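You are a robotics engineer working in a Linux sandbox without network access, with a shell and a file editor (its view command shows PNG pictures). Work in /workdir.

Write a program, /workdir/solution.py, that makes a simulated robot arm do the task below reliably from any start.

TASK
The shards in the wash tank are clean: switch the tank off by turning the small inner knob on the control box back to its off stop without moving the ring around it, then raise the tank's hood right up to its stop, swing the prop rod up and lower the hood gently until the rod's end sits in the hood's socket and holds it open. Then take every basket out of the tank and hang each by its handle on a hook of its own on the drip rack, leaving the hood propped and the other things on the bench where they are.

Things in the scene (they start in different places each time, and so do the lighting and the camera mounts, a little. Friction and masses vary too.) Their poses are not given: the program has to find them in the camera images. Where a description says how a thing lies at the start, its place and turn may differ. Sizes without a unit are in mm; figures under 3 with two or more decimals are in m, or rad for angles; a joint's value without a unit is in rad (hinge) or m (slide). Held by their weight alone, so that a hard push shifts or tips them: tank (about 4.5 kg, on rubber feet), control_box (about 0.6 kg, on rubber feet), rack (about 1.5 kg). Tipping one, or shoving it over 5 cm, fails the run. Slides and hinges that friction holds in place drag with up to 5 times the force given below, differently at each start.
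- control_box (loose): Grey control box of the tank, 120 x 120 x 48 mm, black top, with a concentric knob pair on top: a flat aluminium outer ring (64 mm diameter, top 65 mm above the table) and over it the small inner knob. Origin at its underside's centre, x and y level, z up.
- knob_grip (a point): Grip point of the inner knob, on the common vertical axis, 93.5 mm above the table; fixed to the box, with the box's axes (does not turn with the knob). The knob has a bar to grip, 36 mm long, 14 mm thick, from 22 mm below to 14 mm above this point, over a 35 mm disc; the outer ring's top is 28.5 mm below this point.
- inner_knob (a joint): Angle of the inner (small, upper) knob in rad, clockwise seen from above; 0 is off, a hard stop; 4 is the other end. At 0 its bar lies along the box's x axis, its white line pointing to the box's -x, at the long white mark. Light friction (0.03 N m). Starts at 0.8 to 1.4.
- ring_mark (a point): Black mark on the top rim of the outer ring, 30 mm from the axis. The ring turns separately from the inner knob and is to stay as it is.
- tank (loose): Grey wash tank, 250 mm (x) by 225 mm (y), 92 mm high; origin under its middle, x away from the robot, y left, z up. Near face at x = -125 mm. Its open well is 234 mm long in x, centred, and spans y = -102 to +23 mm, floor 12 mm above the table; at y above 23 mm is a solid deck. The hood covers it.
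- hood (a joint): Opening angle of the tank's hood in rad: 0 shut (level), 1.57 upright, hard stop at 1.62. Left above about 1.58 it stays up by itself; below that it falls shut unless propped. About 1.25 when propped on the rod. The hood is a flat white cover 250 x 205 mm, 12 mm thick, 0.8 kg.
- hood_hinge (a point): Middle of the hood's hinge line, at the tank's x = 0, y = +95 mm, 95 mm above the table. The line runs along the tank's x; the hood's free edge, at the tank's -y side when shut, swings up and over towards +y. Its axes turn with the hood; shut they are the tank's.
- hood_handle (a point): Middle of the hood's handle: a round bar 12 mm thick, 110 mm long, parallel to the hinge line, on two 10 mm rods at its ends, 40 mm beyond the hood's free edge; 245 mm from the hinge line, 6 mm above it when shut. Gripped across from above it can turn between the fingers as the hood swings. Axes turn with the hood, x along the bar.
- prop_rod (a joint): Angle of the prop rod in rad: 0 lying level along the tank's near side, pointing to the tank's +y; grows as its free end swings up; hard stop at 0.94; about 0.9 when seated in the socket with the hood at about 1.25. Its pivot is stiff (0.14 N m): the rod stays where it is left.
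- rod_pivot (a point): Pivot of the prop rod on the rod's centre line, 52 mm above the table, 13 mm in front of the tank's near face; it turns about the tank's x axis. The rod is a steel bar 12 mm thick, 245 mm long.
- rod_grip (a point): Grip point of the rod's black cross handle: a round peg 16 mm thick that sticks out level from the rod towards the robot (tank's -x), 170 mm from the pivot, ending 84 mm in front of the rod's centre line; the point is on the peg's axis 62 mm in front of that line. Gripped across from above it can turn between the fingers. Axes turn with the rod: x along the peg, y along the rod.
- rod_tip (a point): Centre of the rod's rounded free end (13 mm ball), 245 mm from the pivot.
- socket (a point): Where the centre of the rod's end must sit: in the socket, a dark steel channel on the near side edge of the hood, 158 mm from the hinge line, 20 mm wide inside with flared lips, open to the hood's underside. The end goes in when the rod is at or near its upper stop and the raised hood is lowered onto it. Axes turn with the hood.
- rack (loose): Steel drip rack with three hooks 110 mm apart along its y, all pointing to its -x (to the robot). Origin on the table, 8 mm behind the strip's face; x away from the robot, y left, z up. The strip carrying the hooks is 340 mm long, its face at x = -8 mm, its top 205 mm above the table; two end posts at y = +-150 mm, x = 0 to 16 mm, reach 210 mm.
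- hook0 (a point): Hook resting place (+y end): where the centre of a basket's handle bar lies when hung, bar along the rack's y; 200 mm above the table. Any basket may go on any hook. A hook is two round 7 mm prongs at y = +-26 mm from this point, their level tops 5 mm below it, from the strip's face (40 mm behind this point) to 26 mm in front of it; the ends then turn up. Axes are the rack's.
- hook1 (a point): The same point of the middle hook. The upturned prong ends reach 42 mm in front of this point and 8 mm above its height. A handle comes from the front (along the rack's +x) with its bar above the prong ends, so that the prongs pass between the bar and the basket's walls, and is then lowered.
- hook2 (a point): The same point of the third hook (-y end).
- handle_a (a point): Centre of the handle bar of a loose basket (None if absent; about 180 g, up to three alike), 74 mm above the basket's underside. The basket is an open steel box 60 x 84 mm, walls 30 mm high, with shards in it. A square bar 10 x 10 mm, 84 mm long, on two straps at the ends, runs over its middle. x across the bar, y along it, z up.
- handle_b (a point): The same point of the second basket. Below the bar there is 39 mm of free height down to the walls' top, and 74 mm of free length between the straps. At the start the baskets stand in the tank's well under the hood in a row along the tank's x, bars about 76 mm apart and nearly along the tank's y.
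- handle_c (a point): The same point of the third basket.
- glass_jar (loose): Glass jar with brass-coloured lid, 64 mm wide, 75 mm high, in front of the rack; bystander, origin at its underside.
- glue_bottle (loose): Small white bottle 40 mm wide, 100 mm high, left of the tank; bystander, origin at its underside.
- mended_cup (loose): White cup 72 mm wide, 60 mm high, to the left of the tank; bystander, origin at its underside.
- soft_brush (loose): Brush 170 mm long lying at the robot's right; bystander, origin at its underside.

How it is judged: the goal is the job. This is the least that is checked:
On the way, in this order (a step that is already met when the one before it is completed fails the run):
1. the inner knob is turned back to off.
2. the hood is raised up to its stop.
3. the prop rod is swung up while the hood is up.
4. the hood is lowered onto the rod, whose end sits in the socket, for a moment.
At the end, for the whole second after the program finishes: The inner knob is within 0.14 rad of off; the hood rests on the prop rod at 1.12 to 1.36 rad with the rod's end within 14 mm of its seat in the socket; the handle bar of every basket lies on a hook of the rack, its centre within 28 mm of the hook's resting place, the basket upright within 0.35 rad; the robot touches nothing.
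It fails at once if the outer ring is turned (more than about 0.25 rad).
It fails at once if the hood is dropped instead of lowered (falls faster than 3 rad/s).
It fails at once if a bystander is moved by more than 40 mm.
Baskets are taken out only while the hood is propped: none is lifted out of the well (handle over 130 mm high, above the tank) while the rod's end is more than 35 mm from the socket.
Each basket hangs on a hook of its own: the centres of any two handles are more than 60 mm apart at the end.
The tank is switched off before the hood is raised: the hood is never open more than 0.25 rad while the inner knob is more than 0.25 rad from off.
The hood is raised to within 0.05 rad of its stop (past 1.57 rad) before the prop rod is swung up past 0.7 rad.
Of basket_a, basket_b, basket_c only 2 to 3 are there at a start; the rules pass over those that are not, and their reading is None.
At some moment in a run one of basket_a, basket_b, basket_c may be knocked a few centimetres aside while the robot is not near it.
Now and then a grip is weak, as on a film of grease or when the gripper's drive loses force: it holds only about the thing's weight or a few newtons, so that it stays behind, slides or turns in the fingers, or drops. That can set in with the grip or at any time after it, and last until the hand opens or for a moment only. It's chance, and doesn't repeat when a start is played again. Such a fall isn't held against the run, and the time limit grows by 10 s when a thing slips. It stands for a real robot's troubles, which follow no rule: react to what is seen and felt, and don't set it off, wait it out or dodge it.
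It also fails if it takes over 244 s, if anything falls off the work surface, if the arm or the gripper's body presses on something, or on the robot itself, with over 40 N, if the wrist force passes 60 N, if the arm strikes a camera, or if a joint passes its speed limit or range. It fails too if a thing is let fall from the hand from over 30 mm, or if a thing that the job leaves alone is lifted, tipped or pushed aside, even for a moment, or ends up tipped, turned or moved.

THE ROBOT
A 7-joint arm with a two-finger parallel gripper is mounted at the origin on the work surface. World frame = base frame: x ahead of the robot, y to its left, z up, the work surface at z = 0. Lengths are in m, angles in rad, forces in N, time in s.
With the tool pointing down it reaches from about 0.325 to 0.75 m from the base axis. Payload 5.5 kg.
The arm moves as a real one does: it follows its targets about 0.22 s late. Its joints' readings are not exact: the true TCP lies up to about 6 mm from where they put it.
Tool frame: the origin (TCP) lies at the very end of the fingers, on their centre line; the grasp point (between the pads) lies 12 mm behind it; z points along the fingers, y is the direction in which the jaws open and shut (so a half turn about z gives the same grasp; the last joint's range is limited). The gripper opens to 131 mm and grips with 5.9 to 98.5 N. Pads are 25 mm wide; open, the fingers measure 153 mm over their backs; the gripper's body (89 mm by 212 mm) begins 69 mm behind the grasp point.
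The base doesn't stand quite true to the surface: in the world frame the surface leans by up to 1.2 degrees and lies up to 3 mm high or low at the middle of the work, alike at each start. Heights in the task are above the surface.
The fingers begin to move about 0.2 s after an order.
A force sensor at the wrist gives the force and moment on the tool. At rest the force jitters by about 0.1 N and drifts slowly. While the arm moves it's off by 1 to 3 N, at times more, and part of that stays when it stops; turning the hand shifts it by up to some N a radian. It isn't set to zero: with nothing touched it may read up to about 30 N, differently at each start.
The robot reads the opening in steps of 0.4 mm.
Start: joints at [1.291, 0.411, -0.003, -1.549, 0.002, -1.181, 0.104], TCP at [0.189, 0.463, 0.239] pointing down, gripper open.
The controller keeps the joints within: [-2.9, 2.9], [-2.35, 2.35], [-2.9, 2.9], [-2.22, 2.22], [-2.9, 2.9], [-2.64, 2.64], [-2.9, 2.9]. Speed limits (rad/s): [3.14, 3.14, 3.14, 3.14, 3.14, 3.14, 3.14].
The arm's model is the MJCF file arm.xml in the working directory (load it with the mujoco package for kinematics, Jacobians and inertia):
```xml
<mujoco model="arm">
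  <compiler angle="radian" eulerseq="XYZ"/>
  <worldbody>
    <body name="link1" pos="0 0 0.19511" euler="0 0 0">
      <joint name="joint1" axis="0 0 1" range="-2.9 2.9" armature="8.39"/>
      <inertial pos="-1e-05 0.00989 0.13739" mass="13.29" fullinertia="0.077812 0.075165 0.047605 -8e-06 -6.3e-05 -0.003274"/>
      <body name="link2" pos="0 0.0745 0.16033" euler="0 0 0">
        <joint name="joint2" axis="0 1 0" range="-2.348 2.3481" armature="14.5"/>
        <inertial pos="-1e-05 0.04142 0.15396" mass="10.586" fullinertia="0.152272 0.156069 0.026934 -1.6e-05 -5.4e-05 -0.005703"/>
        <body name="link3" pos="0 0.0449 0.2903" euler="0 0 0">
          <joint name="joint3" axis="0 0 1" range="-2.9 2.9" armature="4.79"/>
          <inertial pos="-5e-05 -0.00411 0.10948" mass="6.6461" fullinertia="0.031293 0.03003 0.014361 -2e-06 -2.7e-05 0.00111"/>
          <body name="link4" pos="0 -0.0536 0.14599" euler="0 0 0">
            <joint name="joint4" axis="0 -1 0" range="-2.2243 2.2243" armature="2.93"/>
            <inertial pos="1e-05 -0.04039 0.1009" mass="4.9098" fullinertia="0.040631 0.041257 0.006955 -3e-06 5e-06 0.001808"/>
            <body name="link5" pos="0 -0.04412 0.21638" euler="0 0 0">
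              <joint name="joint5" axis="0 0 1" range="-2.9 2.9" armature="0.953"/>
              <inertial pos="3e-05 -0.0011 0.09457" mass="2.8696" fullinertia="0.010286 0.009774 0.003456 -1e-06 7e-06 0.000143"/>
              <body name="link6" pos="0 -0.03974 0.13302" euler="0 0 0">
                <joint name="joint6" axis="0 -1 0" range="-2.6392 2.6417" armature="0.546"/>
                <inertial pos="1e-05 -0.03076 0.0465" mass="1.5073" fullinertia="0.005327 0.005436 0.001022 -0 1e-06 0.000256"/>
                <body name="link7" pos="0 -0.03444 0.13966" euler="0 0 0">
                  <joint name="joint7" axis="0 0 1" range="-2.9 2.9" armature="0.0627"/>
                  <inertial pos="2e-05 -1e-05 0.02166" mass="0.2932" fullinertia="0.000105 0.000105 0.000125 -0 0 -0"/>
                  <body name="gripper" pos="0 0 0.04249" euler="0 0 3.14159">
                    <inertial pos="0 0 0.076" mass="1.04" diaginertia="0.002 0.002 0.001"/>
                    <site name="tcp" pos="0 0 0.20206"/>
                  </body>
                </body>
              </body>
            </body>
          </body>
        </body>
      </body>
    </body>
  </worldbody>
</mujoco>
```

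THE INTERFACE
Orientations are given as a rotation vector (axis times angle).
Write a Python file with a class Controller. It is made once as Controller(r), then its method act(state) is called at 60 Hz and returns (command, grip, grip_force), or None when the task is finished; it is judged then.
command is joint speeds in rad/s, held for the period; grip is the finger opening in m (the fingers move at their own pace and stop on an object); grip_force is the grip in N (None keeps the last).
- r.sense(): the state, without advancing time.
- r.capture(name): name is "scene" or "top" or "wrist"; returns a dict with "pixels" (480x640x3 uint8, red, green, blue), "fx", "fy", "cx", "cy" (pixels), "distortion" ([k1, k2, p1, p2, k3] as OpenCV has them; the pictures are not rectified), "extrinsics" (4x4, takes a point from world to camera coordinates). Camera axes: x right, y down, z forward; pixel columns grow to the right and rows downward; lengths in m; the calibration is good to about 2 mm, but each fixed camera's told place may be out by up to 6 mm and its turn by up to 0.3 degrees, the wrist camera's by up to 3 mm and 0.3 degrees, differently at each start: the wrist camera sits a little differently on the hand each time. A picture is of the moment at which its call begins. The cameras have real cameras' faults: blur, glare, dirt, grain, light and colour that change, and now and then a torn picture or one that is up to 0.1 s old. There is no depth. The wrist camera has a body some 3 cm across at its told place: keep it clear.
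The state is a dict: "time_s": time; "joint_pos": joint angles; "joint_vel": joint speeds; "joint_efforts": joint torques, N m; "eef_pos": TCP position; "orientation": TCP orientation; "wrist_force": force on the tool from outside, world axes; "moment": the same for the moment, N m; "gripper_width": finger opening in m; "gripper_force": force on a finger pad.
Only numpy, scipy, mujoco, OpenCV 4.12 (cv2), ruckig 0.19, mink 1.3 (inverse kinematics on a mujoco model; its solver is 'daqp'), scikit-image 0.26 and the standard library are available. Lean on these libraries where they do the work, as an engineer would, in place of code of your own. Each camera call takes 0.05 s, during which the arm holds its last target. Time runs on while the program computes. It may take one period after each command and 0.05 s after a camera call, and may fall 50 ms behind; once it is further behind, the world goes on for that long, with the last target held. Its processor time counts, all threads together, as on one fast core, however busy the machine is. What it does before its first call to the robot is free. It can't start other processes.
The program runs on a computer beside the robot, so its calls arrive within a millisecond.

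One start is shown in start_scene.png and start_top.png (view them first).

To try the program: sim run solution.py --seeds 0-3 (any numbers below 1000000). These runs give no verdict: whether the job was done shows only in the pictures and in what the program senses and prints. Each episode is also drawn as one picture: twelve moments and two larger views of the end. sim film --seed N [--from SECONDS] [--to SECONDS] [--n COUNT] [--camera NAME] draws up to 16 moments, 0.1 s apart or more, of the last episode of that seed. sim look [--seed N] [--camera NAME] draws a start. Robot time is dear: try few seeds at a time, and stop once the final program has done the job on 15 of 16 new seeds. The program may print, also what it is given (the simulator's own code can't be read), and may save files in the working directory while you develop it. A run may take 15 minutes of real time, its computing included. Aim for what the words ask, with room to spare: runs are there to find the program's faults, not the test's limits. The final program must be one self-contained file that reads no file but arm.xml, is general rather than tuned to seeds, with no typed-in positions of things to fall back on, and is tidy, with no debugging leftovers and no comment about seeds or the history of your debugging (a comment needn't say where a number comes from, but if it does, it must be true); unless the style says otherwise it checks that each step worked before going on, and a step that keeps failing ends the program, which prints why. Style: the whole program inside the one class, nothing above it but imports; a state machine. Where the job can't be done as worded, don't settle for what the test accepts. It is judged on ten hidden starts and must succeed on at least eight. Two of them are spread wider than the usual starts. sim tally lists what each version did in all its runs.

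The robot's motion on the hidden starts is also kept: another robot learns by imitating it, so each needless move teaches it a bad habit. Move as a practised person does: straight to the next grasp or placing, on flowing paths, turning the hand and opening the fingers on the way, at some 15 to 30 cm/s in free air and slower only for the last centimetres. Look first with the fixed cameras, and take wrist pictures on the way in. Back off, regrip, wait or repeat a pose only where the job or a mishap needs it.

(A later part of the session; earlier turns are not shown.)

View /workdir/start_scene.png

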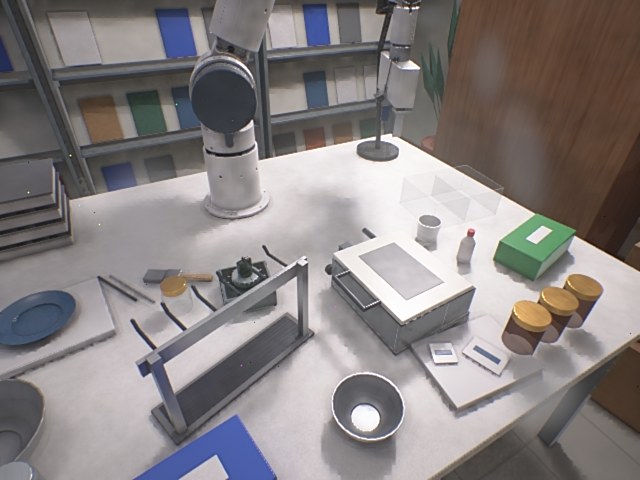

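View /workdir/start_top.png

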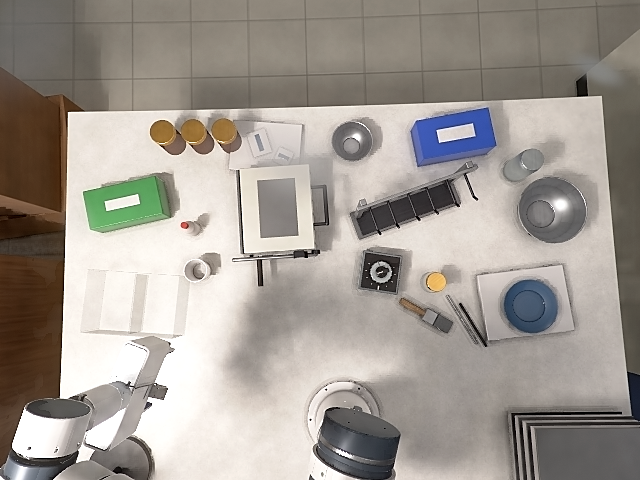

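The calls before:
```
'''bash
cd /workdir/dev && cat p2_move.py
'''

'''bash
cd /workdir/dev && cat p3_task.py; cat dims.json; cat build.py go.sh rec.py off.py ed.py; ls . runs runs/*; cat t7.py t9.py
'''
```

```text

    def glance(self, cameras, things):
        """Update from new pictures; returns the best share of edges found for each thing."""
        self.views = [view for view in map(self.shoot, cameras) if view]
        found = Counter()
        for view in self.views:
            found |= Counter(self.look(view, things))
        return found

    def angle_of(self, name, guess, low, high):
        """Angle of the hood or the rod: near the guess if it is seen there, or else anywhere in a range."""
        self.assume(name, guess, 0.02)
        if self.glance(["scene", "top"], [name])[name] < 0.5:
            angles = np.arange(low, high, 0.02)
            scores = np.zeros(len(angles))
            for (i, angle), view in product(enumerate(angles), self.views):
                self.assume(name, angle, 0)
                seen = self.measure(view, [name])
                if seen:
                    scores[i] += np.sum(self.nearest_peak(seen.strength, np.zeros(len(seen.ids)), 1.2)[1] - 0.45)
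            self.assume(name, angles[np.argmax(scores)], 0.015)
            for view in self.views:
                self.look(view, [name])
        return self.x[self.joints(name)[0]]

    def hood_angle(self, guess):
        return -self.angle_of("hood", -guess, -1.64, 0.01)

    def rod_angle(self, guess):
        return self.angle_of("rod", guess, 0, 0.97)

    def streak(self, view, angles, radii, height):
        """How much brighter than its flanks a radial line on the control box is, at each angle from off."""
        self.pose_model(self.x, view.state)
        box = self.placement("box")
        line = np.array([(-r, y, height) for y in (-0.0045, 0, 0.0045) for r in np.linspace(*radii, 6)])
        points = np.einsum("aij,nj->ani", Rotation.from_euler("z", angles[:, None]).as_matrix(), line)
        pixels = self.project(view, points @ box[:3, :3].T + box[:3, 3]).astype(np.float32)
        left, middle, right = cv2.remap(view.grey, pixels, None, cv2.INTER_CUBIC).reshape(-1, 3, 6).mean(2).T
        return middle - (left + right) / 2

    def read_knob(self, views, angles):
        """Set the knob's angle from its white line; returns how clear that line and the off mark are."""
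        line = sum(self.streak(view, angles, (0.005, 0.015), 0.1075) for view in views)
        mark = sum(self.streak(view, np.zeros(1), (0.039, 0.047), 0.048)[0] for view in views)
        self.assume("knob", angles[np.argmax(line)], 0.05)
        return line.max() + mark

    def well_map(self, views):
        """Score (yaw, x, y) for a basket in the well, from the views in which each place is in sight."""
        yaws = np.arange(-0.42, 0.43, 0.06)
        total, weight = 0, 0.2
        for view in views:
            scores, xs, ys = self.search(view, [self.BASKETS[-1]], "tank", ((-0.091, 0.092), (-0.063, -0.015)),
                                         0.086, yaws, 0.002, bright=True)
            tank = self.placement("tank")
            points = np.array(list(product(xs, (-0.07, -0.04, -0.01), [0.094]))) @ tank[:3, :3].T + tank[:3, 3]
            pixels = self.project(view, points)
            clear = self.in_sight(self.placement(view.camera)[:3, 3], points)
            clear &= np.all((pixels > 0) & (pixels < view.grey.shape[::-1]), axis=1)
            share = uniform_filter1d(clear.reshape(-1, 3).mean(1), 15)[:, None] ** 2
            total, weight = total + share * scores, weight + share
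        return total / weight, yaws, xs, ys

    def find_in_well(self):
        """Place the baskets that do not hang yet where they are seen in the well; returns their names."""
        spare = [name for name in self.BASKETS if name not in self.hung.values()]
        for name in spare:
            self.park(name)
        self.glance(["top", *self.eyes], ["tank", "hood", "hand"])
        scores, yaws, xs, ys = self.well_map(self.views)
        places = []
        while len(places) < len(spare) and scores.max() > 0.27:
            k, i, j = np.unravel_index(scores.argmax(), scores.shape)
            print("(%.2f %.3f %.3f %.2f)" % (scores.max(), xs[i], ys[j], yaws[k]), end=" ")
            places.append((xs[i], ys[j], 0.086, yaws[k]))
            scores[:, np.abs(xs - xs[i]) < 0.055] = 0
        print("next %.2f" % scores.max())
        for name, place in zip(spare, sorted(places)):
            self.assume(name, self.standing("tank", *place), (0.002, 0.003, 0, 0.03, 0, 0))
        for view in self.views:
            self.look(view, spare)
        return spare[:len(places)]

    def knocked(self, name):
        """Whether the latest pictures show a basket in the well clearly off its place."""
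        if not self.views:
            return False
        scores, _, xs, ys = self.well_map(self.views)
        self.pose_model(self.x, self.state)
        x, y = (np.linalg.inv(self.placement("tank")) @ self.placement(name))[:2, 3]
        nearby = scores[:, np.abs(xs - x) < 0.045].max()
        there = scores[:, np.abs(xs - x) < 0.005][:, :, np.abs(ys - y) < 0.008].max(initial=0)
        return nearby > 0.3 and nearby > there + 0.12

    # ------------------------------------------------------------------ planning

    def anchor(self, frame, loaded=False):
        """Express poses in a thing's frame from now on: those of the hand, or of the basket in it."""
        self.frame, self.loaded = frame, loaded
        self.steady, self.easing = self.x.copy(), self.x.copy()

    def frames(self, joint_pos):
        """The anchor's frame in the world, and the TCP in the frame that poses place."""
        self.pose_model(self.steady, dict(self.state, joint_pos=joint_pos))
        if self.loaded:
            return self.placement(self.frame), np.linalg.inv(self.placement("held")) @ self.placement("hand")
        return self.placement(self.frame), self.transform(np.diag([1, -1, -1]), (0, 0, -0.012))

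    def pose_at(self, joint_pos):
        base, tool = self.frames(joint_pos)
        local = np.linalg.inv(base) @ self.placement("hand") @ np.linalg.inv(tool)
        return np.r_[local[:3, 3], Rotation.from_matrix(local[:3, :3]).as_euler("ZXY")]

    def tcp_at(self, poses):
        """World transforms of the TCP for some poses."""
        base, tool = self.frames(self.target)
        local = np.tile(np.eye(4), (len(poses), 1, 1))
        local[:, :3, :3], local[:, :3, 3] = Rotation.from_euler("ZXY", poses[:, 3:]).as_matrix(), poses[:, :3]
        return base @ local @ tool

    def ik_step(self, joints, tcp):
        self.arm.update(joints)
        self.tcp_task.set_target(mink.SE3.from_matrix(tcp))
        return mink.solve_ik(self.arm, [self.tcp_task, self.elbow_task], 1.0, "daqp", 1e-5, limits=self.arm_limits)

    @staticmethod
    def bearing(tcp):
        return np.arctan2(tcp[1, 3], tcp[0, 3])

    def twist(self, tcp):
        """About the angle that the last joint has at a TCP transform."""
        return (self.bearing(tcp) - np.arctan2(tcp[1, 0], tcp[0, 0]) + np.pi) % (2 * np.pi) - np.pi

    def reachable(self, tcp):
        """Whether the arm reaches a TCP transform with room left in its elbow and wrist."""
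        joints = np.array([self.bearing(tcp), 0.6, 0, -1.3, 0, -1.2, np.clip(self.twist(tcp), -2.8, 2.8)])
        for _ in range(12):
            step = self.ik_step(joints, tcp)
            joints = joints + step / max(1, 2 * np.abs(step).max())
            if np.abs(step).max() < 0.01:
                error = np.linalg.norm(self.tcp_task.compute_error(self.arm)[:3])
                return error < 0.01 and 0.3 < -joints[3] < 2.15 and abs(joints[6]) < 2.75
        return False

    def clearance(self, poses, opening, joint=None, angles=()):
        """Gaps to the things at each pose, in two rows: of the hand's body, and of its fingers and load.

        A joint may be given with its angle at each pose.
        """
        tcps = self.tcp_at(poses)
        ghost = np.c_[tcps[:, :3, 3], Rotation.from_matrix(tcps[:, :3, :3]).as_euler("ZYX")]
        qpos = self.data.qpos
        qpos[self.joints("load")] = self.x[self.joints("held")]
        qpos[[self.index["ghost/left.y"], self.index["ghost/right.y"]]] = opening / 2, -opening / 2
        of_body = self.model.geom_bodyid == self.model.body("ghost").id
        ids, gaps = self.joints("ghost"), np.full((2, len(poses)), self.ROOM)
        for i, values in enumerate(ghost):
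            qpos[ids] = values
            if joint:
                qpos[self.index[joint]] = angles[i]
            mujoco.mj_kinematics(self.model, self.data)
            mujoco.mj_collision(self.model, self.data)
            contact = self.data.contact
            np.minimum.at(gaps[:, i], 1 - of_body[contact.geom].any(1), contact.dist)
        return gaps

    @staticmethod
    def cheapest(options, penalty):
        """The option with the least cost plus penalty, from (cost, option) pairs; None if none will do."""
        best, least = None, np.inf
        for cost, option in sorted(options, key=lambda pair: pair[0]):
            if cost >= least:
                break
            total = cost + penalty(option, least - cost)
            if total < least:
                best, least = option, total
        return best

    def choose_stroke(self, stroke, options, opening, joint=None, angles=()):
        """The poses stroke(*option) for the cheapest of (cost, option) pairs that is clear and in reach.

        The joint that the stroke moves passes through the angles.
        """
        def penalty(option, allowed):
            poses = stroke(*option)
            way_in = poses[0] + np.outer((0.02, 0.04), self.backwards(poses[0]))
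            trials, values = np.vstack([way_in, poses[::4]]), np.r_[angles[:1], angles[:1], angles[::4]]
            body, fingers = self.clearance(trials, opening, joint, values)
            gap = min(body.min(), fingers[[0, 1, 2, -1]].min() + 0.003)
            cost = 200 * max(0.012 - gap, 0)
            if cost >= allowed or gap < 0.002:
                return np.inf
            return cost if all(map(self.reachable, self.tcp_at(trials[[-1, 2, 1, len(trials) // 2]]))) else np.inf

        best = self.cheapest(options, penalty)
        return None if best is None else stroke(*best)

    @staticmethod
    def backwards(pose):
        """Unit change of pose that draws the hand back along its fingers."""
        return np.r_[Rotation.from_euler("ZXY", pose[3:]).as_matrix()[:, 2], 0, 0, 0]

    @staticmethod
    def lengths(path):
        """Distance along a path; a turn counts as the way of a point some 0.2 m from its axis."""
        steps = np.diff(path, axis=0) * (1, 1, 1, 0.17, 0.25, 0.25)
        return np.r_[0, np.cumsum(np.linalg.norm(steps, axis=1) + 1e-9)]

    @staticmethod
    def curve(points, count):
        """Quadratic spline from the first point to the last that rounds the corners between."""
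        knots = np.r_[0, 0, np.linspace(0, 1, len(points) - 1), 1, 1]
        return BSpline(knots, np.array(points), 2)(np.linspace(0, 1, count))

    def timing(self, path, speed=0.28, creep=0.05, zone=0.0, accel=0.7):
        """Time and distance at the points of a path: slower in bends, easing to creep over the last zone."""
        along = self.lengths(path)
        steps = np.diff(along)
        heading = np.diff(path[:, :3], axis=0) / steps[:, None]
        bend = np.r_[0, np.linalg.norm(np.diff(heading, axis=0), axis=1) / steps[1:], 0]
        limit = np.clip(1.0 / (bend + 1e-6), 0.1 ** 2, None)
        limit = np.minimum(limit, np.minimum(speed, creep + 3 * np.maximum(along[-1] - along - zone, 0)) ** 2)
        limit[[0, -1]] = 0
        ramp = 2 * accel * along
        limit = np.minimum(ramp + np.minimum.accumulate(limit - ramp),
                           np.minimum.accumulate((limit + ramp)[::-1])[::-1] - ramp)
        speeds = np.sqrt(np.maximum(limit, 0))
        return np.r_[0, np.cumsum(2 * steps / (speeds[1:] + speeds[:-1] + 1e-9))], along

    def route(self, exits, arriving, opening):
        """Quickest clear curve that starts along one of the exits and ends through the poses arriving.

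        An exit is a list of shifts from the present pose.
        """
        # Turn the hand the way round that keeps the last joint in its range.
        ends = np.array([self.pose_at(self.target), arriving[-1]])
        turn = np.diff([self.bearing(tcp) - self.twist(tcp) for tcp in self.tcp_at(ends)])[0]
        ends[0, 3] += 2 * np.pi * np.round((ends[1, 3] - ends[0, 3] - turn) / (2 * np.pi))
        end_gaps = self.clearance(ends, opening).min(0)

        def options():
            for shifts, early, late in product(exits, (0, 0.04, 0.1), (0, 0.04, 0.1, 0.22)):
                leaving = [ends[0] + shift for shift in (0, *shifts)]
                first, last = leaving[-1] + early * self.UP, arriving[0] + late * self.UP
                way = last[:2] - first[:2]
                side = np.r_[way[1], -way[0], 0, 0, 0, 0] / (np.linalg.norm(way) + 0.01)
                for aside in (0, 0.05, -0.05, 0.1, -0.1, 0.17, -0.17):
                    via = [(first + last) / 2 + aside * side] if aside else []
                    yield [*leaving[:-1], first, *via, last, *arriving[1:]]

        def penalty(points, allowed):
            path = self.curve(points, 100)
            along = self.lengths(path)
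            path = path[np.searchsorted(along, np.arange(0.005, along[-1], 0.015))]
            away = np.linalg.norm(path[:, None, :3] - ends[:, :3], axis=2)
            wanted = np.minimum(np.min(0.8 * end_gaps + 0.12 * away, axis=1), self.ROOM)
            stretch = np.linalg.norm(self.tcp_at(path) @ (0, 0, -0.384, 1) - (0, 0, 0.355, 1), axis=1)
            beyond = max(stretch.max() - 0.775, 0.375 - stretch.min(), 0)
            return 200 * (beyond + max(np.max(wanted - self.clearance(path, opening).min(0)), 0))

        priced = [(self.timing(self.curve(points, 40))[0][-1], points) for points in options()]
        return self.curve(self.cheapest(priced, penalty), 200)

    # ------------------------------------------------------------------ moving

    def drive(self, joints):
        """Joint speeds that bring the arm's target towards some joint readings."""
        step = joints - self.target
        step /= max(1, np.abs(step).max() / (2.5 * self.PERIOD))
        self.target = self.target + step
        return step / self.PERIOD

    def felt(self):
        """Force on the tool since the last tare, in the anchor's axes."""
        return (self.force - self.tare) @ self.placement(self.frame)[:3, :3]

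    def wait(self, seconds):
        end = self.robot.sense()["time_s"] + seconds
        while self.state["time_s"] < end:
            yield np.zeros(7)

    def follow(self, path, event=None, watch=(), adjust=None, **pace):
        """Move along a path, bending it to new sightings of the things watched.

        event(distance left) is asked at each step; its first true answer ends the move and is
        returned. After "stop" or "bump" the target, which leads the arm, is taken back to it.
        adjust(pose) may alter each pose.
        """
        times, along = self.timing(path, **pace)
        self.state = self.robot.sense()
        clock, before, next_look, cameras = 0, self.state["time_s"] - self.PERIOD, 0.3, cycle(self.eyes)
        while clock < times[-1]:
            elapsed = min(self.state["time_s"] - before, 0.075)
            clock, before = clock + elapsed, self.state["time_s"]
            left = along[-1] - np.interp(clock, times, along)
            answer = event and event(left)
            if answer:
                arm = self.state["joint_pos"]
                while answer in ("stop", "bump") and np.abs(arm - self.target).max() > 1e-6:
                    yield self.drive(arm)
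                return answer
            if watch:
                self.easing += (self.x - self.easing) * min(10 * elapsed, 1)
                self.steady += (self.easing - self.steady) * min(10 * elapsed, 1)
            # A picture holds the target still, so the target first runs ahead by half of that time.
            looking = bool(watch) and clock > next_look and 0.015 < left < 0.3
            pose = np.array([np.interp(clock + 0.025 * looking, times, column) for column in path.T])
            tcp = self.tcp_at(np.array([adjust(pose) if adjust else pose]))[0]
            yield self.drive(self.target + self.ik_step(self.target + self.steady[:7], tcp))
            self.views = []
            if looking:
                self.glance([next(cameras)], watch)
                next_look = clock + 0.3
        return None

    def reach(self, goal, depth, opening, watch, moved=None, slide=False):
        """Go to a grasp, the last depth along the fingers, which open on the way.

        Returns None, or "bump" after backing off from a touch, or "moved" if moved() said so.
        With slide the fingers may leave the bar that they are on along it.
        """
        here = self.pose_at(self.target)
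        out, back = self.backwards(here), self.backwards(goal)
        change = goal - here
        change[3] = (change[3] + np.pi) % (2 * np.pi) - np.pi
        if self.lengths(np.outer((0, 1), change))[-1] < 0.04:
            path = np.linspace(here, here + change, 20)
        else:
            exits = [(0.01 * out, 0.045 * out)]
            exits += [np.outer((0.3, 1), (-0.13, 0, 0.01, 0, 0, 0))] if slide else []
            if self.clearance(here[None], self.state["gripper_width"]).min() >= self.ROOM:
                exits.append([0.1 * change * (1, 1, 0, 1, 1, 1)])
            path = self.route(exits, [goal + (depth + 0.035) * back, goal + 0.4 * depth * back, goal], opening)
        self.tare = self.force
        length = self.lengths(path)[-1]

        def event(left):
            if length - left > 0.06 or left < 0.1:
                self.opening = opening
            return "bump" if np.linalg.norm(self.felt()) > 10 else moved and moved() and "moved"

        trouble = yield from self.follow(path, event, watch, zone=0.5 * depth)
        if trouble == "bump":
            yield from self.back_off()
        return trouble

    def back_off(self, distance=0.04):
        here = self.pose_at(self.target)
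        yield from self.follow(np.linspace(here, here + distance * self.backwards(here), 20), creep=0.2)
        yield from self.wait(0.2)

    def grip(self, width, force, watch):
        """Close the fingers. True if they stop on something of about that width."""
        self.opening, self.squeeze = 0.0, force
        start = self.state["time_s"]
        yield from self.wait(0.15)
        self.glance(["scene"], watch)
        self.tare = self.force
        while self.state["time_s"] - start < 1.0:
            if self.state["gripper_width"] < width + 0.003 and self.state["gripper_force"] > 0.6 * force:
                break
            yield np.zeros(7)
        return abs(self.state["gripper_width"] - width) < 0.005

    def release(self, opening):
        self.opening = opening
        start = self.state["time_s"]
        while self.state["gripper_width"] < opening - 0.012 and self.state["time_s"] - start < 1.0:
            yield np.zeros(7)

    def push_to_stop(self, path, resistance, firm, play=0.004, **pace):
        """Move what is gripped until resistance() grows by firm in the last zone of the path.

        Returns "stop"; or "lost" if the fingers move by over play, "bump" on a hard push, None at the end.
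        """
        width, drag = self.state["gripper_width"], 0

        def event(left):
            nonlocal drag
            if left > pace["zone"]:
                drag += 0.12 * (resistance() - drag)
            if abs(self.state["gripper_width"] - width) > play:
                return "lost"
            if left < pace["zone"] and resistance() > drag + firm:
                return "stop"
            return np.linalg.norm(self.felt()) > 30 and "bump"

        return (yield from self.follow(path, event, **pace))

    def swing(self, stroke, part, firm, speed, zone):
        """Carry the gripped bar of a hinged part along its arc until it meets a stop.

        The bar rolls along the pads as it turns, so the hand gives way along its fingers.
        """
        ahead = stroke[-1, :3] - stroke[-2, :3]
        ahead /= np.linalg.norm(ahead)
        give = 0

        def adjust(pose):
            nonlocal give
            spoke = (pose[:3] - self.model.body(part).pos) * (0, 1, 1)
            spoke /= np.linalg.norm(spoke)
            load, back = self.felt() @ spoke, self.backwards(pose)
            give += 0.001 * self.PERIOD * (load - np.clip(load, -2, 2)) * (spoke @ back[:3])
            give = np.clip(give, -0.006, 0.01)
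            return pose + give * back

        return (yield from self.push_to_stop(stroke, lambda: -self.felt() @ ahead, firm, adjust=adjust,
                                             speed=speed, creep=0.018, zone=zone, accel=0.35))
```

```text

    # ------------------------------------------------------------------ states

    def survey(self):
        """Find the tank, the control box and the rack with the fixed cameras."""
        wrist, scene, top = map(self.shoot, ("wrist", "scene", "top"))
        self.eyes = ["scene", "wrist"] if wrist else ["scene"]
        if not (top and scene):
            yield from self.wait(0.3)
            return self.failed("a fixed camera shows nothing", "survey")
        for things, turn in ((["tank", "hood", "rod"], 60), (["box"], 45), (["rack"], 60)):
            yaws = np.radians(np.arange(-turn, turn + 1, 3))
            scores, xs, ys = self.search(top, things, "bench", ((0.3, 0.8), (-0.55, 0.55)), 0, yaws, 0.004)
            k, i, j = np.unravel_index(scores.argmax(), scores.shape)
            self.assume(things[0], (xs[i], ys[j], yaws[k]), (0.005, 0.005, 0.03))
        self.assume("knob", -1.1, 0.2)
        tops = [top, self.shoot("top") or top]
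        found = Counter()
        for view in filter(None, (top, scene, wrist, tops[1], self.shoot("scene"))):
            found |= Counter(self.look(view, ["hood", "rack", "tank", "rod", "box", "hand"]))
        if min(found["hood"], found["rack"], found["box"]) < 0.45:
            return self.failed("the tank, the control box or the rack is not found", "survey")

        # The box is square: its white marks tell which way it faces.
        yaw, on = self.index["box.rz"], np.arange(-1.45, -0.74, 0.02)
        facings = self.x[yaw] + np.pi / 2 * np.array([0, -1, 1, 2])
        clarity = []
        for facing in facings:
            self.x[yaw] = facing
            clarity.append(self.read_knob(tops, on))
        self.x[yaw] = facings[np.argmax(clarity)]
        self.read_knob(tops, on)
        return "switch off"

    def switch_off(self):
        """Turn the inner knob back to its stop."""
        self.anchor("box")
        start = self.x[self.index["knob.rz"]]

        def turn(flip, lead, high, roll, pitch, aside):
            angles = np.linspace(start + lead, 0.06, 41)
            return np.c_[aside * np.cos(angles), aside * np.sin(angles), 0 * angles + 0.0935 + high,
                         angles + flip, np.tile((roll, pitch), (len(angles), 1))]

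        # Rolled pads meet the bar at its edges, so they take only its top. Jaws that lead the bar
        # turn it as they close.
        holds = [(0, 0), (0.007, 0), *((0.013, roll) for roll in (0, 0.1, -0.1, 0.2, -0.2, 0.3))]
        leads = (0, 0.25) if start < -0.5 else (0,)
        options = [(0.3 * flip + 2 * lead + 25 * high + 2 * abs(roll) + abs(pitch) + 40 * abs(aside),
                    (flip, lead, high, roll, pitch, aside))
                   for flip, lead, (high, roll), pitch, aside
                   in product((0, np.pi), leads, holds, np.arange(-0.4, 0.21, 0.1), (0, -0.008))]
        stroke = self.choose_stroke(turn, options, 0.044, "knob.rz", np.linspace(start, 0, 41))
        if stroke is None:
            return self.failed("there is no room to turn the knob", "give up")
        print(stroke[0])
        if (yield from self.reach(stroke[0], 0.04, 0.044, ["box", "hand", "rack"])):
            return self.failed("touched something on the way to the knob", "switch off")
        if not (yield from self.grip(0.015, 12, ["box", "hand", "rack"])):
            yield from self.release(0.044)
            return self.failed("missed the knob", "switch off")
        moment = self.state["moment"][2]
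        end = yield from self.push_to_stop(stroke, lambda: moment - self.state["moment"][2], 0.1, play=0.003,
                                           speed=0.2, creep=0.03, zone=0.016)
        # The bar lies flat between the pads, or lags them a little if it has forced them apart.
        angle = (self.pose_at(self.state["joint_pos"])[3] + np.pi / 2) % np.pi - np.pi / 2 - 0.12 * (end == "lost")
        print("knob", end, angle)
        self.assume("knob", min(angle, 0), 0.02)
        yield from self.release(0.036)
        return "raise hood" if angle > -0.05 else self.failed("the knob did not follow to its stop", "switch off")

    def handle_stroke(self, end, options):
        """Poses that carry the hood's handle to the angle end.

        An option is the grip's place along the bar, its first roll and its first and last pitch.
        """
        angles = np.linspace(-self.x[self.index["hood.rx"]], end, 41)
        blend = np.clip(np.abs(angles - angles[0]) / 1.2, 0, 1)
        hinge = self.model.body("hood").pos

        def arc(along, roll, first, last):
            bar = Rotation.from_euler("x", -angles[:, None]).apply((along, -0.245, 0.006)) + hinge
            turns = np.c_[0 * angles, roll * (1 - blend), first + (last - first) * blend]
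            return np.c_[bar + Rotation.from_euler("ZXY", turns).apply((0, 0, -0.008)), turns]

        priced = [(5 * abs(along) + abs(roll) + abs(first - last) + 0.3 * abs(last + 0.1), (along, roll, first, last))
                  for along, roll, first, last in options]
        return self.choose_stroke(arc, priced, 0.036, "hood.rx", -angles)

    def raise_hood(self):
        """Lift the hood by its handle right up to its stop."""
        self.anchor("tank")
        stroke = self.handle_stroke(self.HOOD_STOP + 0.045, product(
            (0, -0.015, 0.015, -0.03, 0.03), (0, -0.2, -0.35, -0.5), (0.3, 0.15, 0, -0.1, -0.25, -0.45),
            (-0.1, -0.25, -0.45)))
        if stroke is None:
            return self.failed("there is no room to grip the hood's handle", "give up")
        print(stroke[0])
        if (yield from self.reach(stroke[0], 0.03, 0.036, ["hood", "tank", "hand", "rack"])):
            return self.failed("touched something on the way to the handle", "raise hood")
        end = "lost"
        if (yield from self.grip(0.012, 10, ["hood", "tank", "hand"])):
            end = yield from self.swing(stroke, "hood", 3, 0.2, 0.012)
        yield from self.release(0.036)
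        if end in ("lost", "bump"):
            yield from self.back_off()
        angle = self.hood_angle(self.HOOD_STOP)
        print("hood", end, angle)
        return "raise rod" if angle > 1.59 else self.failed("the hood is not at its stop", "raise hood")

    def raise_rod(self):
        """Swing the prop rod up to its stop."""
        self.anchor("tank")
        angles = np.linspace(self.x[self.index["rod.rx"]], self.ROD_STOP + 0.08, 41)
        if angles[0] > self.ROD_STOP - 0.025:
            return "prop hood"
        peg = Rotation.from_euler("x", angles[:, None]).apply((-0.064, 0.17, 0)) + self.model.body("rod").pos

        def arc(roll, pitch):
            poses = np.c_[peg, np.tile((0, roll, pitch), (len(peg), 1))]
            return poses - 0.009 * self.backwards(poses[0])

        options = [(abs(roll) + abs(pitch), (roll, pitch))
                   for roll, pitch in product((0, 0.15, 0.3, 0.45), (0.1, 0, -0.1, -0.2, -0.3))]
        stroke = self.choose_stroke(arc, options, 0.046, "rod.rx", angles)
        if stroke is None:
            return self.failed("there is no room to grip the rod", "give up")
        if (yield from self.reach(stroke[0], 0.03, 0.046, ["rod", "hood", "tank", "hand"], slide=True)):
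            return self.failed("touched something on the way to the rod", "raise rod")
        if self.hood_angle(self.HOOD_STOP) < 1.58:
            return self.failed("the hood did not stay up", "raise hood")
        end = "lost"
        if (yield from self.grip(0.016, 12, ["rod", "tank", "hand"])):
            end = yield from self.swing(stroke, "rod", 4, 0.17, 0.014)
        guess = self.pose_at(self.state["joint_pos"])[1:3] - self.model.body("rod").pos[1:]
        yield from self.release(0.042)
        angle = self.rod_angle(np.arctan2(guess[1] + 0.004, guess[0]))
        print("rod", end, angle)
        return "prop hood" if angle > self.ROD_STOP - 0.025 else self.failed("the rod is not at its stop", "raise rod")

    def propped(self):
        """Whether the cameras show the hood resting on the rod, with the rod's end at the socket."""
        hood, rod = self.hood_angle(self.HOOD_PROPPED), self.rod_angle(0.91)
        print("propped", hood, rod)
        return abs(hood - self.HOOD_PROPPED) < 0.06 and abs(rod - 0.9) < 0.05

    def prop_hood(self):
        """Lower the hood until the rod's end sits in its socket."""
        self.anchor("tank")
        stroke = self.handle_stroke(self.HOOD_PROPPED - 0.05, [(0, 0, pitch, pitch) for pitch in (-0.1, -0.25, -0.45)])
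        if stroke is None:
            return self.failed("the hood's handle is out of reach", "give up")
        if (yield from self.reach(stroke[0], 0.025, 0.04, ["hood", "tank", "hand"])):
            return self.failed("touched something on the way to the handle", "prop hood")
        end = "lost"
        if (yield from self.grip(0.012, 10, ["hood", "tank", "hand"])):
            end = yield from self.swing(stroke, "hood", 4, 0.1, 0.017)
        print("prop", end)
        yield from self.release(0.04)
        if end != "stop":
            yield from self.back_off()
        if self.propped():
            return "pick"
        upright = -self.x[self.index["hood.rx"]] > 1.58
        return self.failed("the hood does not rest on the rod", "raise rod" if upright else "raise hood")

    def pick(self):
        """Grip the handle of the nearest basket in the well."""
        names = self.find_in_well()
        if not names:
            return "check"
        name = self.basket = names[0]
        self.anchor(name)

        def lift(yaw, pitch):
            poses = np.c_[np.outer(np.linspace(0, 0.09, 21), (0, 0, 1)), np.tile((yaw, 0, pitch), (21, 1))]
            return poses - 0.003 * self.backwards(poses[0])

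        options = [(abs(pitch) + 0.6 * (yaw > 0), (yaw, pitch))
                   for yaw, pitch in product((-np.pi / 2, np.pi / 2), np.arange(-0.6, 0.61, 0.05))]
        stroke = self.choose_stroke(lift, options, 0.04)
        if stroke is None:
            return self.failed("there is no room to grip the basket", "pick")
        print(stroke[0])
        trouble = yield from self.reach(stroke[0], 0.03, 0.04, ["tank", name, "hand"], lambda: self.knocked(name))
        if trouble:
            return self.failed("the basket was moved" if trouble == "moved" else "touched something", "pick")
        if not (yield from self.grip(0.01, 30, ["tank", name, "hand"])):
            yield from self.release(0.04)
            yield from self.back_off()
            return self.failed("missed the basket's handle", "pick")

        self.pose_model(self.x, self.state)
        neutral = self.placement("hand") @ self.transform(self.IN_HAND, (0, 0, -0.012))
        local = np.linalg.inv(neutral) @ self.placement(name)
        self.assume("held", (0, *local[1:3, 3], 0, 0, np.arctan2(-local[1, 2], local[2, 2])),
                    (0, 0.002, 0.001, 0, 0, 0.01))
        self.park(name)
        return "hang"

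    def hang(self):
        """Carry the basket to a free hook, bring it in over the prongs' ends and lower it."""
        self.anchor("rack", loaded=True)

        def way_in(hook, yaw):
            shifts = (-0.16, 0.022), (-0.06, 0.022), (-0.01, 0.022), (0, 0.014), (0, -0.005)
            return np.array([np.r_[np.add(self.HOOKS[hook], (x, 0, z)), yaw, 0, 0] for x, z in shifts])

        def penalty(option, allowed):
            poses = way_in(*option)[[1, -1]]
            gap = self.clearance(poses, 0.034)[0].min()
            return 200 * max(0.012 - gap, 0) if all(map(self.reachable, self.tcp_at(poses))) else np.inf

        yaw = self.pose_at(self.target)[3]
        options = [(0.1 * hook + 1 - np.cos(goal - yaw), (hook, goal))
                   for hook, goal in product(range(len(self.HOOKS)), (0, np.pi)) if hook not in self.hung]
        choice = self.cheapest(options, penalty)
        if choice is None:
            return self.failed("no free hook is in reach", "give up")
        path = self.route([(0.06 * self.UP, 0.14 * self.UP)], way_in(*choice), 0.01)
        usual = np.zeros(3)

        def event(left):
            self.slippery()
            if left > 0.008:
                usual[:] += 0.05 * (self.felt() - usual)
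            if self.state["gripper_width"] < 0.005:
                return "lost"
            if left < 0.008 and self.felt()[2] - usual[2] > 2.5:
                return "stop"
            return np.linalg.norm(self.felt()) > 12 and "bump"

        end = yield from self.follow(path, event, ["rack", "hand", "held"], creep=0.015, zone=0.008)
        print("hang", choice, end, self.pose_at(self.state["joint_pos"]), self.x[self.joints("held")])
        if end in ("lost", "bump"):
            return self.failed(f"the basket: {end}", "give up")
        self.assume(self.basket, self.standing("rack", *self.HOOKS[choice[0]], 0), (0.003, 0.003, 0.001, 0.02, 0.02, 0.01))
        self.park("held")
        self.anchor("rack")
        yield from self.release(0.034)
        print("seen", self.glance(self.eyes, ["rack", self.basket]))
        self.hung[choice[0]] = self.basket
        return "pick"

    def slippery(self):
        """Let the filter allow for the basket sliding or turning in the fingers."""
        ids = self.joints("held")
        self.cov[ids, ids] += np.square((0, 0.0001, 0.0002, 0, 0, 0.003))

    def check(self):
        self.anchor("rack")
        yield from self.back_off(0.06)
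        print(self.glance(["top", "scene", "wrist"], ["rack", *self.hung.values()]))
        return "done" if self.propped() else "give up"
{"hx": 28.0, "hy": 103.0, "htop": 202.0, "hbot": 97.5, "hix": 24.0, "hiy": 99.5, "hneck": 28.5, "hwrist": 32.5, "ftip": 0, "f0": 6.5, "f1": 12.0, "fx": 12.5, "fin": 0, "tx": 124.5, "ty0": 109.5, "ty1": 107.0, "tz0": 0, "tz1": 92, "ox": 124.0, "oy": 204.5, "oy1": 1, "oz0": 1, "oz": 11.3, "px": 85.0, "py0": 160.0, "py1": 50, "pz": 12.3, "ry": 110, "bx": 59.0, "bz0": 1.5, "bz": 46, "bp": 53.0, "ring": 31.5, "disc": 17.0, "rx0": 65, "rx1": 25, "rby": 170, "rz0": 1.0, "rz": 8.5, "ux0": 56.5, "ux1": 13.5, "uy": 158.0, "sz": 175, "tipx": 88.5, "tipz": 206, "slx": 40, "slw": 6, "sly0": 39.5, "sly1": 69.5, "kix": 27, "kiy": 38.4, "kx": 30, "ky": 41.5, "kz": 44, "rodx": 138, "stw": 5, "sty": 38, "kbx": 4.3, "kby": 42, "kbz": 4.3, "kz0": 73.5, "sto": 41, "rodz": 52, "rodr": 5.5}import json,re
d=json.load(open('/workdir/dev/dims.json'))
s=''.join(open('/workdir/dev/'+f).read() for f in('p0_head.py','p1_world.py','p2_move.py','p3_task.py'))
s=re.sub(r'\bD\.(\w+)',lambda m:'%g'%d[m[1]],s)
open('/workdir/solution.py','w').write(s)
#!/bin/bash
cd /workdir; python dev/build.py; mkdir -p dev/runs
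sim run dev/rec.py --seeds $1 > dev/log.txt 2>&1
python - <<'P'
import re,os
t=open('/workdir/dev/log.txt').read()
for m in re.finditer(r'seed (\d+):(?:(?!seed \d+:).)*?(/workdir/dev/runs/r\d+)',t,re.S):
    os.system('rm -rf /workdir/dev/runs/%s'%m[1]); os.rename(m[2],'/workdir/dev/runs/%s'%m[1])
print(re.sub(r' */workdir/dev/runs/r\d+\n','',t))
P
import sys; sys.path.insert(0,'/workdir')
import os, solution, pickle, time, numpy as np
np.set_printoptions(precision=4,suppress=True,linewidth=200)
class Rec:
    def __init__(s,r,f): s.r=r; s.f=f; s.k=0
    def sense(s): s.st=s.r.sense(); return s.st
    def capture(s,n):
        c=s.r.capture(n); o=s.owner
        s.k+=1; pickle.dump(('pic',n,s.st,c,o.x.copy(),o.cov.astype(np.float32),o.step),open(s.f.name[:-8]+'/p%04d.pkl'%s.k,'wb')); s.f.flush(); return c
class Controller(solution.Controller):
    def __init__(s,r):
        name='/workdir/dev/runs/r%d'%(time.time()*1e6); print(name); os.mkdir(name); name+='/log.pkl'
        s.f=open(name,'wb'); w=Rec(r,s.f); w.owner=s; s.last=None; super().__init__(w)
    def act(s,st):
        out=super().act(st)
        if s.step!=s.last: print('[%.1f %s]'%(st['time_s'],s.step),end=' '); s.last=s.step
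        pickle.dump(('act',st,out,s.target.copy(),s.step,np.zeros(3)),s.f)
        if out is None: pickle.dump(('end',s.x,s.cov),s.f); s.f.close()
        return out
import os; os.environ['OPENBLAS_NUM_THREADS']='1'
os.chdir('/workdir')
import sys; sys.path.insert(0,'/workdir')
from util import *
import time,json,types
cv2.setNumThreads(1)
np.set_printoptions(precision=4,suppress=True,linewidth=220)
D=types.SimpleNamespace(**json.load(open('dev/dims.json')));ns={'D':D}
exec(''.join(open('dev/'+f).read() for f in('p0_head.py','p1_world.py','p2_move.py','p3_task.py')),ns)
Controller=ns['Controller']
class Fake:
    def sense(s): return s.st
    def capture(s,n): return s.pic
class Still:
    def __init__(s,d,i=2): s.d=d; s.st=dict(d['state']); s.i=i
    def sense(s): return s.st
    def capture(s,n): return s.d[n][s.i]
def view(c,name,st,pic):
    c.robot.st=st;c.robot.pic=pic; v=c.shoot(name)
    if v: v.rgb=pic['pixels']
    return v
def overlay(c,v,things,k=3,crop=None):
    m=c.measure(v,things)
    im=v.rgb; s=1
    if v.camera=='wrist': im=(255*(im/max(1,im.max()))**.6).astype(np.uint8); s=2
    im=cv2.resize(im,None,fx=k,fy=k,interpolation=cv2.INTER_CUBIC)
    if m:
      pk,ct=c.nearest_peak(m.strength,np.zeros(len(m.ids)),1.)
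      for p,a,d,w in zip(m.pixel,m.along,pk,ct):
        f=lambda q: tuple((((q+.5)*k*s-.5)*16).astype(int))
        cv2.line(im,f(p-a*.6),f(p+a*.6),(0,255,0) if w>.3 and abs(d)<.7 else (255,0,0),1,cv2.LINE_AA,4)
    if crop is not None: im=im[crop[1]*k:crop[3]*k,crop[0]*k:crop[2]*k]
    return im
TH={'tank':['tank','hood','rod'],'box':['box','knob'],'rack':['rack']}
def surveyed(s,i=2):
    d=load(s); c=Controller(Still(d,i)); c.state=d['state']; c.target=c.state['joint_pos']; c.step='survey'
    g=c.survey()
    try:
        while True: next(g)
    except StopIteration as e: c.result=e.value
    return c
import glob
def readrun(s,pics=True):
    f=open(f'/workdir/dev/runs/{s}/log.pkl','rb'); R=[]
    try:
        while True: R.append(pickle.load(f))
    except Exception: pass
    return [r for r in R if r[0]=='act'],[pickle.load(open(p,'rb')) for p in sorted(glob.glob(f'/workdir/dev/runs/{s}/p*.pkl'))] if pics else None
class F:
    def __init__(s,n): s.n=n; s.s=open(n).read()
    def __call__(s,a,b):
        assert s.s.count(a)==1,(s.s.count(a),a)
        s.s=s.s.replace(a,b); open(s.n,'w').write(s.s)
    def between(s,a,b,new):
        i=s.s.index(a); j=s.s.index(b,i); s.s=s.s[:i]+new+s.s[j:]; open(s.n,'w').write(s.s)
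.:
build.py
calib.py
calib2.py
crude.py
data
dims.json
dims_fit.json
ed.py
explore.py
explore2.py
explore3.py
go.sh
grab.py
head0.py
log.txt
o.png
o2.png
o3.png
off.py
p0_head.py
p1_world.py
p2_move.py
p3_task.py
plot.png
plot.py
rec.py
runs
t1.py
t2.py
t3.py
t4.py
t5.py
t6.py
t7.py
t8.py
t9.py
util.py

runs:
0
1
2
3

runs/0:
log.pkl
p0001.pkl
p0002.pkl
p0003.pkl
p0004.pkl
p0005.pkl
p0006.pkl
p0007.pkl
p0008.pkl
p0009.pkl
p0010.pkl
p0011.pkl
p0012.pkl
p0013.pkl
p0014.pkl
p0015.pkl
p0016.pkl
p0017.pkl
p0018.pkl
p0019.pkl
p0020.pkl
p0021.pkl
p0022.pkl
p0023.pkl
p0024.pkl
p0025.pkl
p0026.pkl
p0027.pkl
p0028.pkl
p0029.pkl
p0030.pkl
p0031.pkl
p0032.pkl
p0033.pkl
p0034.pkl
p0035.pkl
p0036.pkl
p0037.pkl
p0038.pkl
p0039.pkl
p0040.pkl
p0041.pkl
p0042.pkl
p0043.pkl
p0044.pkl
p0045.pkl
p0046.pkl
p0047.pkl
p0048.pkl
p0049.pkl
p0050.pkl
p0051.pkl
p0052.pkl
p0053.pkl
p0054.pkl
p0055.pkl
p0056.pkl
p0057.pkl
p0058.pkl
p0059.pkl

runs/1:
log.pkl
p0001.pkl
p0002.pkl
p0003.pkl
p0004.pkl
p0005.pkl
p0006.pkl
p0007.pkl
p0008.pkl
p0009.pkl
p0010.pkl
p0011.pkl
p0012.pkl
p0013.pkl
p0014.pkl
p0015.pkl
p0016.pkl
p0017.pkl
p0018.pkl
p0019.pkl
p0020.pkl
p0021.pkl
p0022.pkl
p0023.pkl
p0024.pkl
p0025.pkl
p0026.pkl
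p0027.pkl
p0028.pkl
p0029.pkl
p0030.pkl
p0031.pkl
p0032.pkl
p0033.pkl
p0034.pkl
p0035.pkl
p0036.pkl
p0037.pkl
p0038.pkl
p0039.pkl
p0040.pkl
p0041.pkl
p0042.pkl
p0043.pkl
p0044.pkl
p0045.pkl
p0046.pkl
p0047.pkl
p0048.pkl
p0049.pkl
p0050.pkl
p0051.pkl
p0052.pkl
p0053.pkl
p0054.pkl
p0055.pkl
p0056.pkl
p0057.pkl
p0058.pkl
p0059.pkl
p0060.pkl
p0061.pkl
p0062.pkl
p0063.pkl
p0064.pkl
p0065.pkl
p0066.pkl
p0067.pkl
p0068.pkl
p0069.pkl
p0070.pkl
p0071.pkl
p0072.pkl
p0073.pkl
p0074.pkl
p0075.pkl
p0076.pkl
p0077.pkl

runs/2:
log.pkl
p0001.pkl
p0002.pkl
p0003.pkl
p0004.pkl
p0005.pkl
p0006.pkl
p0007.pkl
p0008.pkl
p0009.pkl
p0010.pkl
p0011.pkl
p0012.pkl
p0013.pkl
p0014.pkl
p0015.pkl
p0016.pkl
p0017.pkl
p0018.pkl
p0019.pkl
p0020.pkl
p0021.pkl
p0022.pkl
p0023.pkl
p0024.pkl
p0025.pkl
p0026.pkl
p0027.pkl
p0028.pkl
p0029.pkl
p0030.pkl
p0031.pkl
p0032.pkl
p0033.pkl
p0034.pkl
p0035.pkl
p0036.pkl
p0037.pkl
p0038.pkl
p0039.pkl
p0040.pkl
p0041.pkl
p0042.pkl
p0043.pkl
p0044.pkl
p0045.pkl
p0046.pkl
p0047.pkl
p0048.pkl
p0049.pkl
p0050.pkl
p0051.pkl
p0052.pkl
p0053.pkl
p0054.pkl
p0055.pkl
p0056.pkl
p0057.pkl
p0058.pkl
p0059.pkl
p0060.pkl
p0061.pkl
p0062.pkl
p0063.pkl
p0064.pkl
p0065.pkl
p0066.pkl
p0067.pkl
p0068.pkl
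p0069.pkl
p0070.pkl
p0071.pkl
p0072.pkl
p0073.pkl
p0074.pkl
p0075.pkl
p0076.pkl
p0077.pkl
p0078.pkl
p0079.pkl
p0080.pkl
p0081.pkl
p0082.pkl
p0083.pkl
p0084.pkl
p0085.pkl
p0086.pkl
p0087.pkl
p0088.pkl
p0089.pkl
p0090.pkl
p0091.pkl
p0092.pkl
p0093.pkl
p0094.pkl
p0095.pkl
p0096.pkl
p0097.pkl

runs/3:
log.pkl
p0001.pkl
p0002.pkl
p0003.pkl
p0004.pkl
p0005.pkl
p0006.pkl
p0007.pkl
p0008.pkl
p0009.pkl
p0010.pkl
p0011.pkl
p0012.pkl
p0013.pkl
p0014.pkl
p0015.pkl
p0016.pkl
p0017.pkl
p0018.pkl
p0019.pkl
p0020.pkl
p0021.pkl
p0022.pkl
p0023.pkl
p0024.pkl
p0025.pkl
p0026.pkl
p0027.pkl
p0028.pkl
p0029.pkl
p0030.pkl
p0031.pkl
p0032.pkl
p0033.pkl
p0034.pkl
p0035.pkl
p0036.pkl
p0037.pkl
p0038.pkl
p0039.pkl
p0040.pkl
p0041.pkl
p0042.pkl
p0043.pkl
p0044.pkl
p0045.pkl
p0046.pkl
p0047.pkl
p0048.pkl
p0049.pkl
p0050.pkl
p0051.pkl
p0052.pkl
p0053.pkl
p0054.pkl
p0055.pkl
p0056.pkl
p0057.pkl
p0058.pkl
p0059.pkl
p0060.pkl
p0061.pkl
p0062.pkl
p0063.pkl
p0064.pkl
p0065.pkl
p0066.pkl
p0067.pkl
p0068.pkl
p0069.pkl
p0070.pkl
p0071.pkl
p0072.pkl
p0073.pkl
p0074.pkl
p0075.pkl
p0076.pkl
p0077.pkl
p0078.pkl
p0079.pkl
p0080.pkl
p0081.pkl
p0082.pkl
p0083.pkl
p0084.pkl
p0085.pkl
p0086.pkl
p0087.pkl
p0088.pkl
p0089.pkl
p0090.pkl
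p0091.pkl
p0092.pkl
p0093.pkl
p0094.pkl
p0095.pkl
p0096.pkl
p0097.pkl
p0098.pkl
p0099.pkl
p0100.pkl
p0101.pkl
from off import *
ims=[]
for s in eval(sys.argv[1]):
    A,P=readrun(s); c=Controller(Fake())
    for i,p in enumerate(P):
        if p[6]=='pick' and p[1]=='top':
            row=[]; c.x=p[4].copy()
            nxt=[q for q in P[i:] if q[6]=='hang' ]
            g=[q for q in P[i+1:] if q[6]=='pick' and (not nxt or q[2]['time_s']<nxt[0][2]['time_s'])]
            for q in P[i:i+2]:
                c.x=p[4].copy(); v=view(c,q[1],q[2],q[3]); S,yaws,xs,ys=c.well_map([v]); T=c.placement('tank')
                X,Y=np.meshgrid(np.arange(-.125,.125,.0006),np.arange(.03,-.115,-.0006))
                im=cv2.remap(v.rgb,c.project(v,np.stack([X,Y,0*X+.091],-1)@T[:3,:3].T+T[:3,3]).astype(np.float32),None,cv2.INTER_CUBIC)
                im=np.clip(255*(im/np.percentile(im,98))**.7,0,255).astype(np.uint8)
                if g:
                    c.pose_model(g[-1][4],g[-1][2])
                    for b in c.BASKETS:
                        L=np.linalg.inv(c.placement('tank'))@c.placement(b)
                        if abs(L[2,3]-.086)<.01:
                            for e in(-.042,.042):
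                                u=L@[0,e,0,1]; cv2.drawMarker(im,(int((u[0]+.125)/.0006),int((.03-u[1])/.0006)),(255,0,0),0,8)
                m=cv2.resize(np.clip(S.max(0).T[::-1]*450,0,255).astype(np.uint8),(306,80),interpolation=0); strip=np.zeros((80,im.shape[1],3),np.uint8); strip[:,55:361]=m[...,None]
                cv2.putText(strip,'%d'%s,(2,20),0,.6,(0,255,0)); ims.append(np.vstack([im,strip]))
save('dev/o.png',tile(ims,4))
from off import *
for s in eval(sys.argv[1]):
    A,P=readrun(s); c=Controller(Fake())
    for i,p in enumerate(P[:-1]):
        if p[6]!='hang' or p[4][c.index['held.z']]<-1: continue
        if P[i-1][6]!='hang': print('\nseed',s); h0=p[4][c.joints('held')].copy()
        out=[]
        for dy in(0,-.02,.02):
            c.x=p[4].copy(); c.cov=p[5].astype(float); v=view(c,p[1],p[2],p[3])
            if not v: break
            c.assume('held',h0+[0,dy,0,0,0,0],(0,.012,.002,0,0,.03)); t=time.time(); f=c.look(v,['rack','hand','held']); t=time.time()-t
            h=c.x[c.joints('held')]; out.append('%5.1f %4.1f %5.2f (%.2f)'%(h[1]*1e3,h[2]*1e3,h[5]-h0[5],f.get('held',-1)))
        if out: print(p[1],'%.1f'%p[2]['time_s'],' | '.join(out),'sd %.1f'%(1e3*c.cov[c.index['held.y'],c.index['held.y']]**.5),'%.3f'%t)
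```

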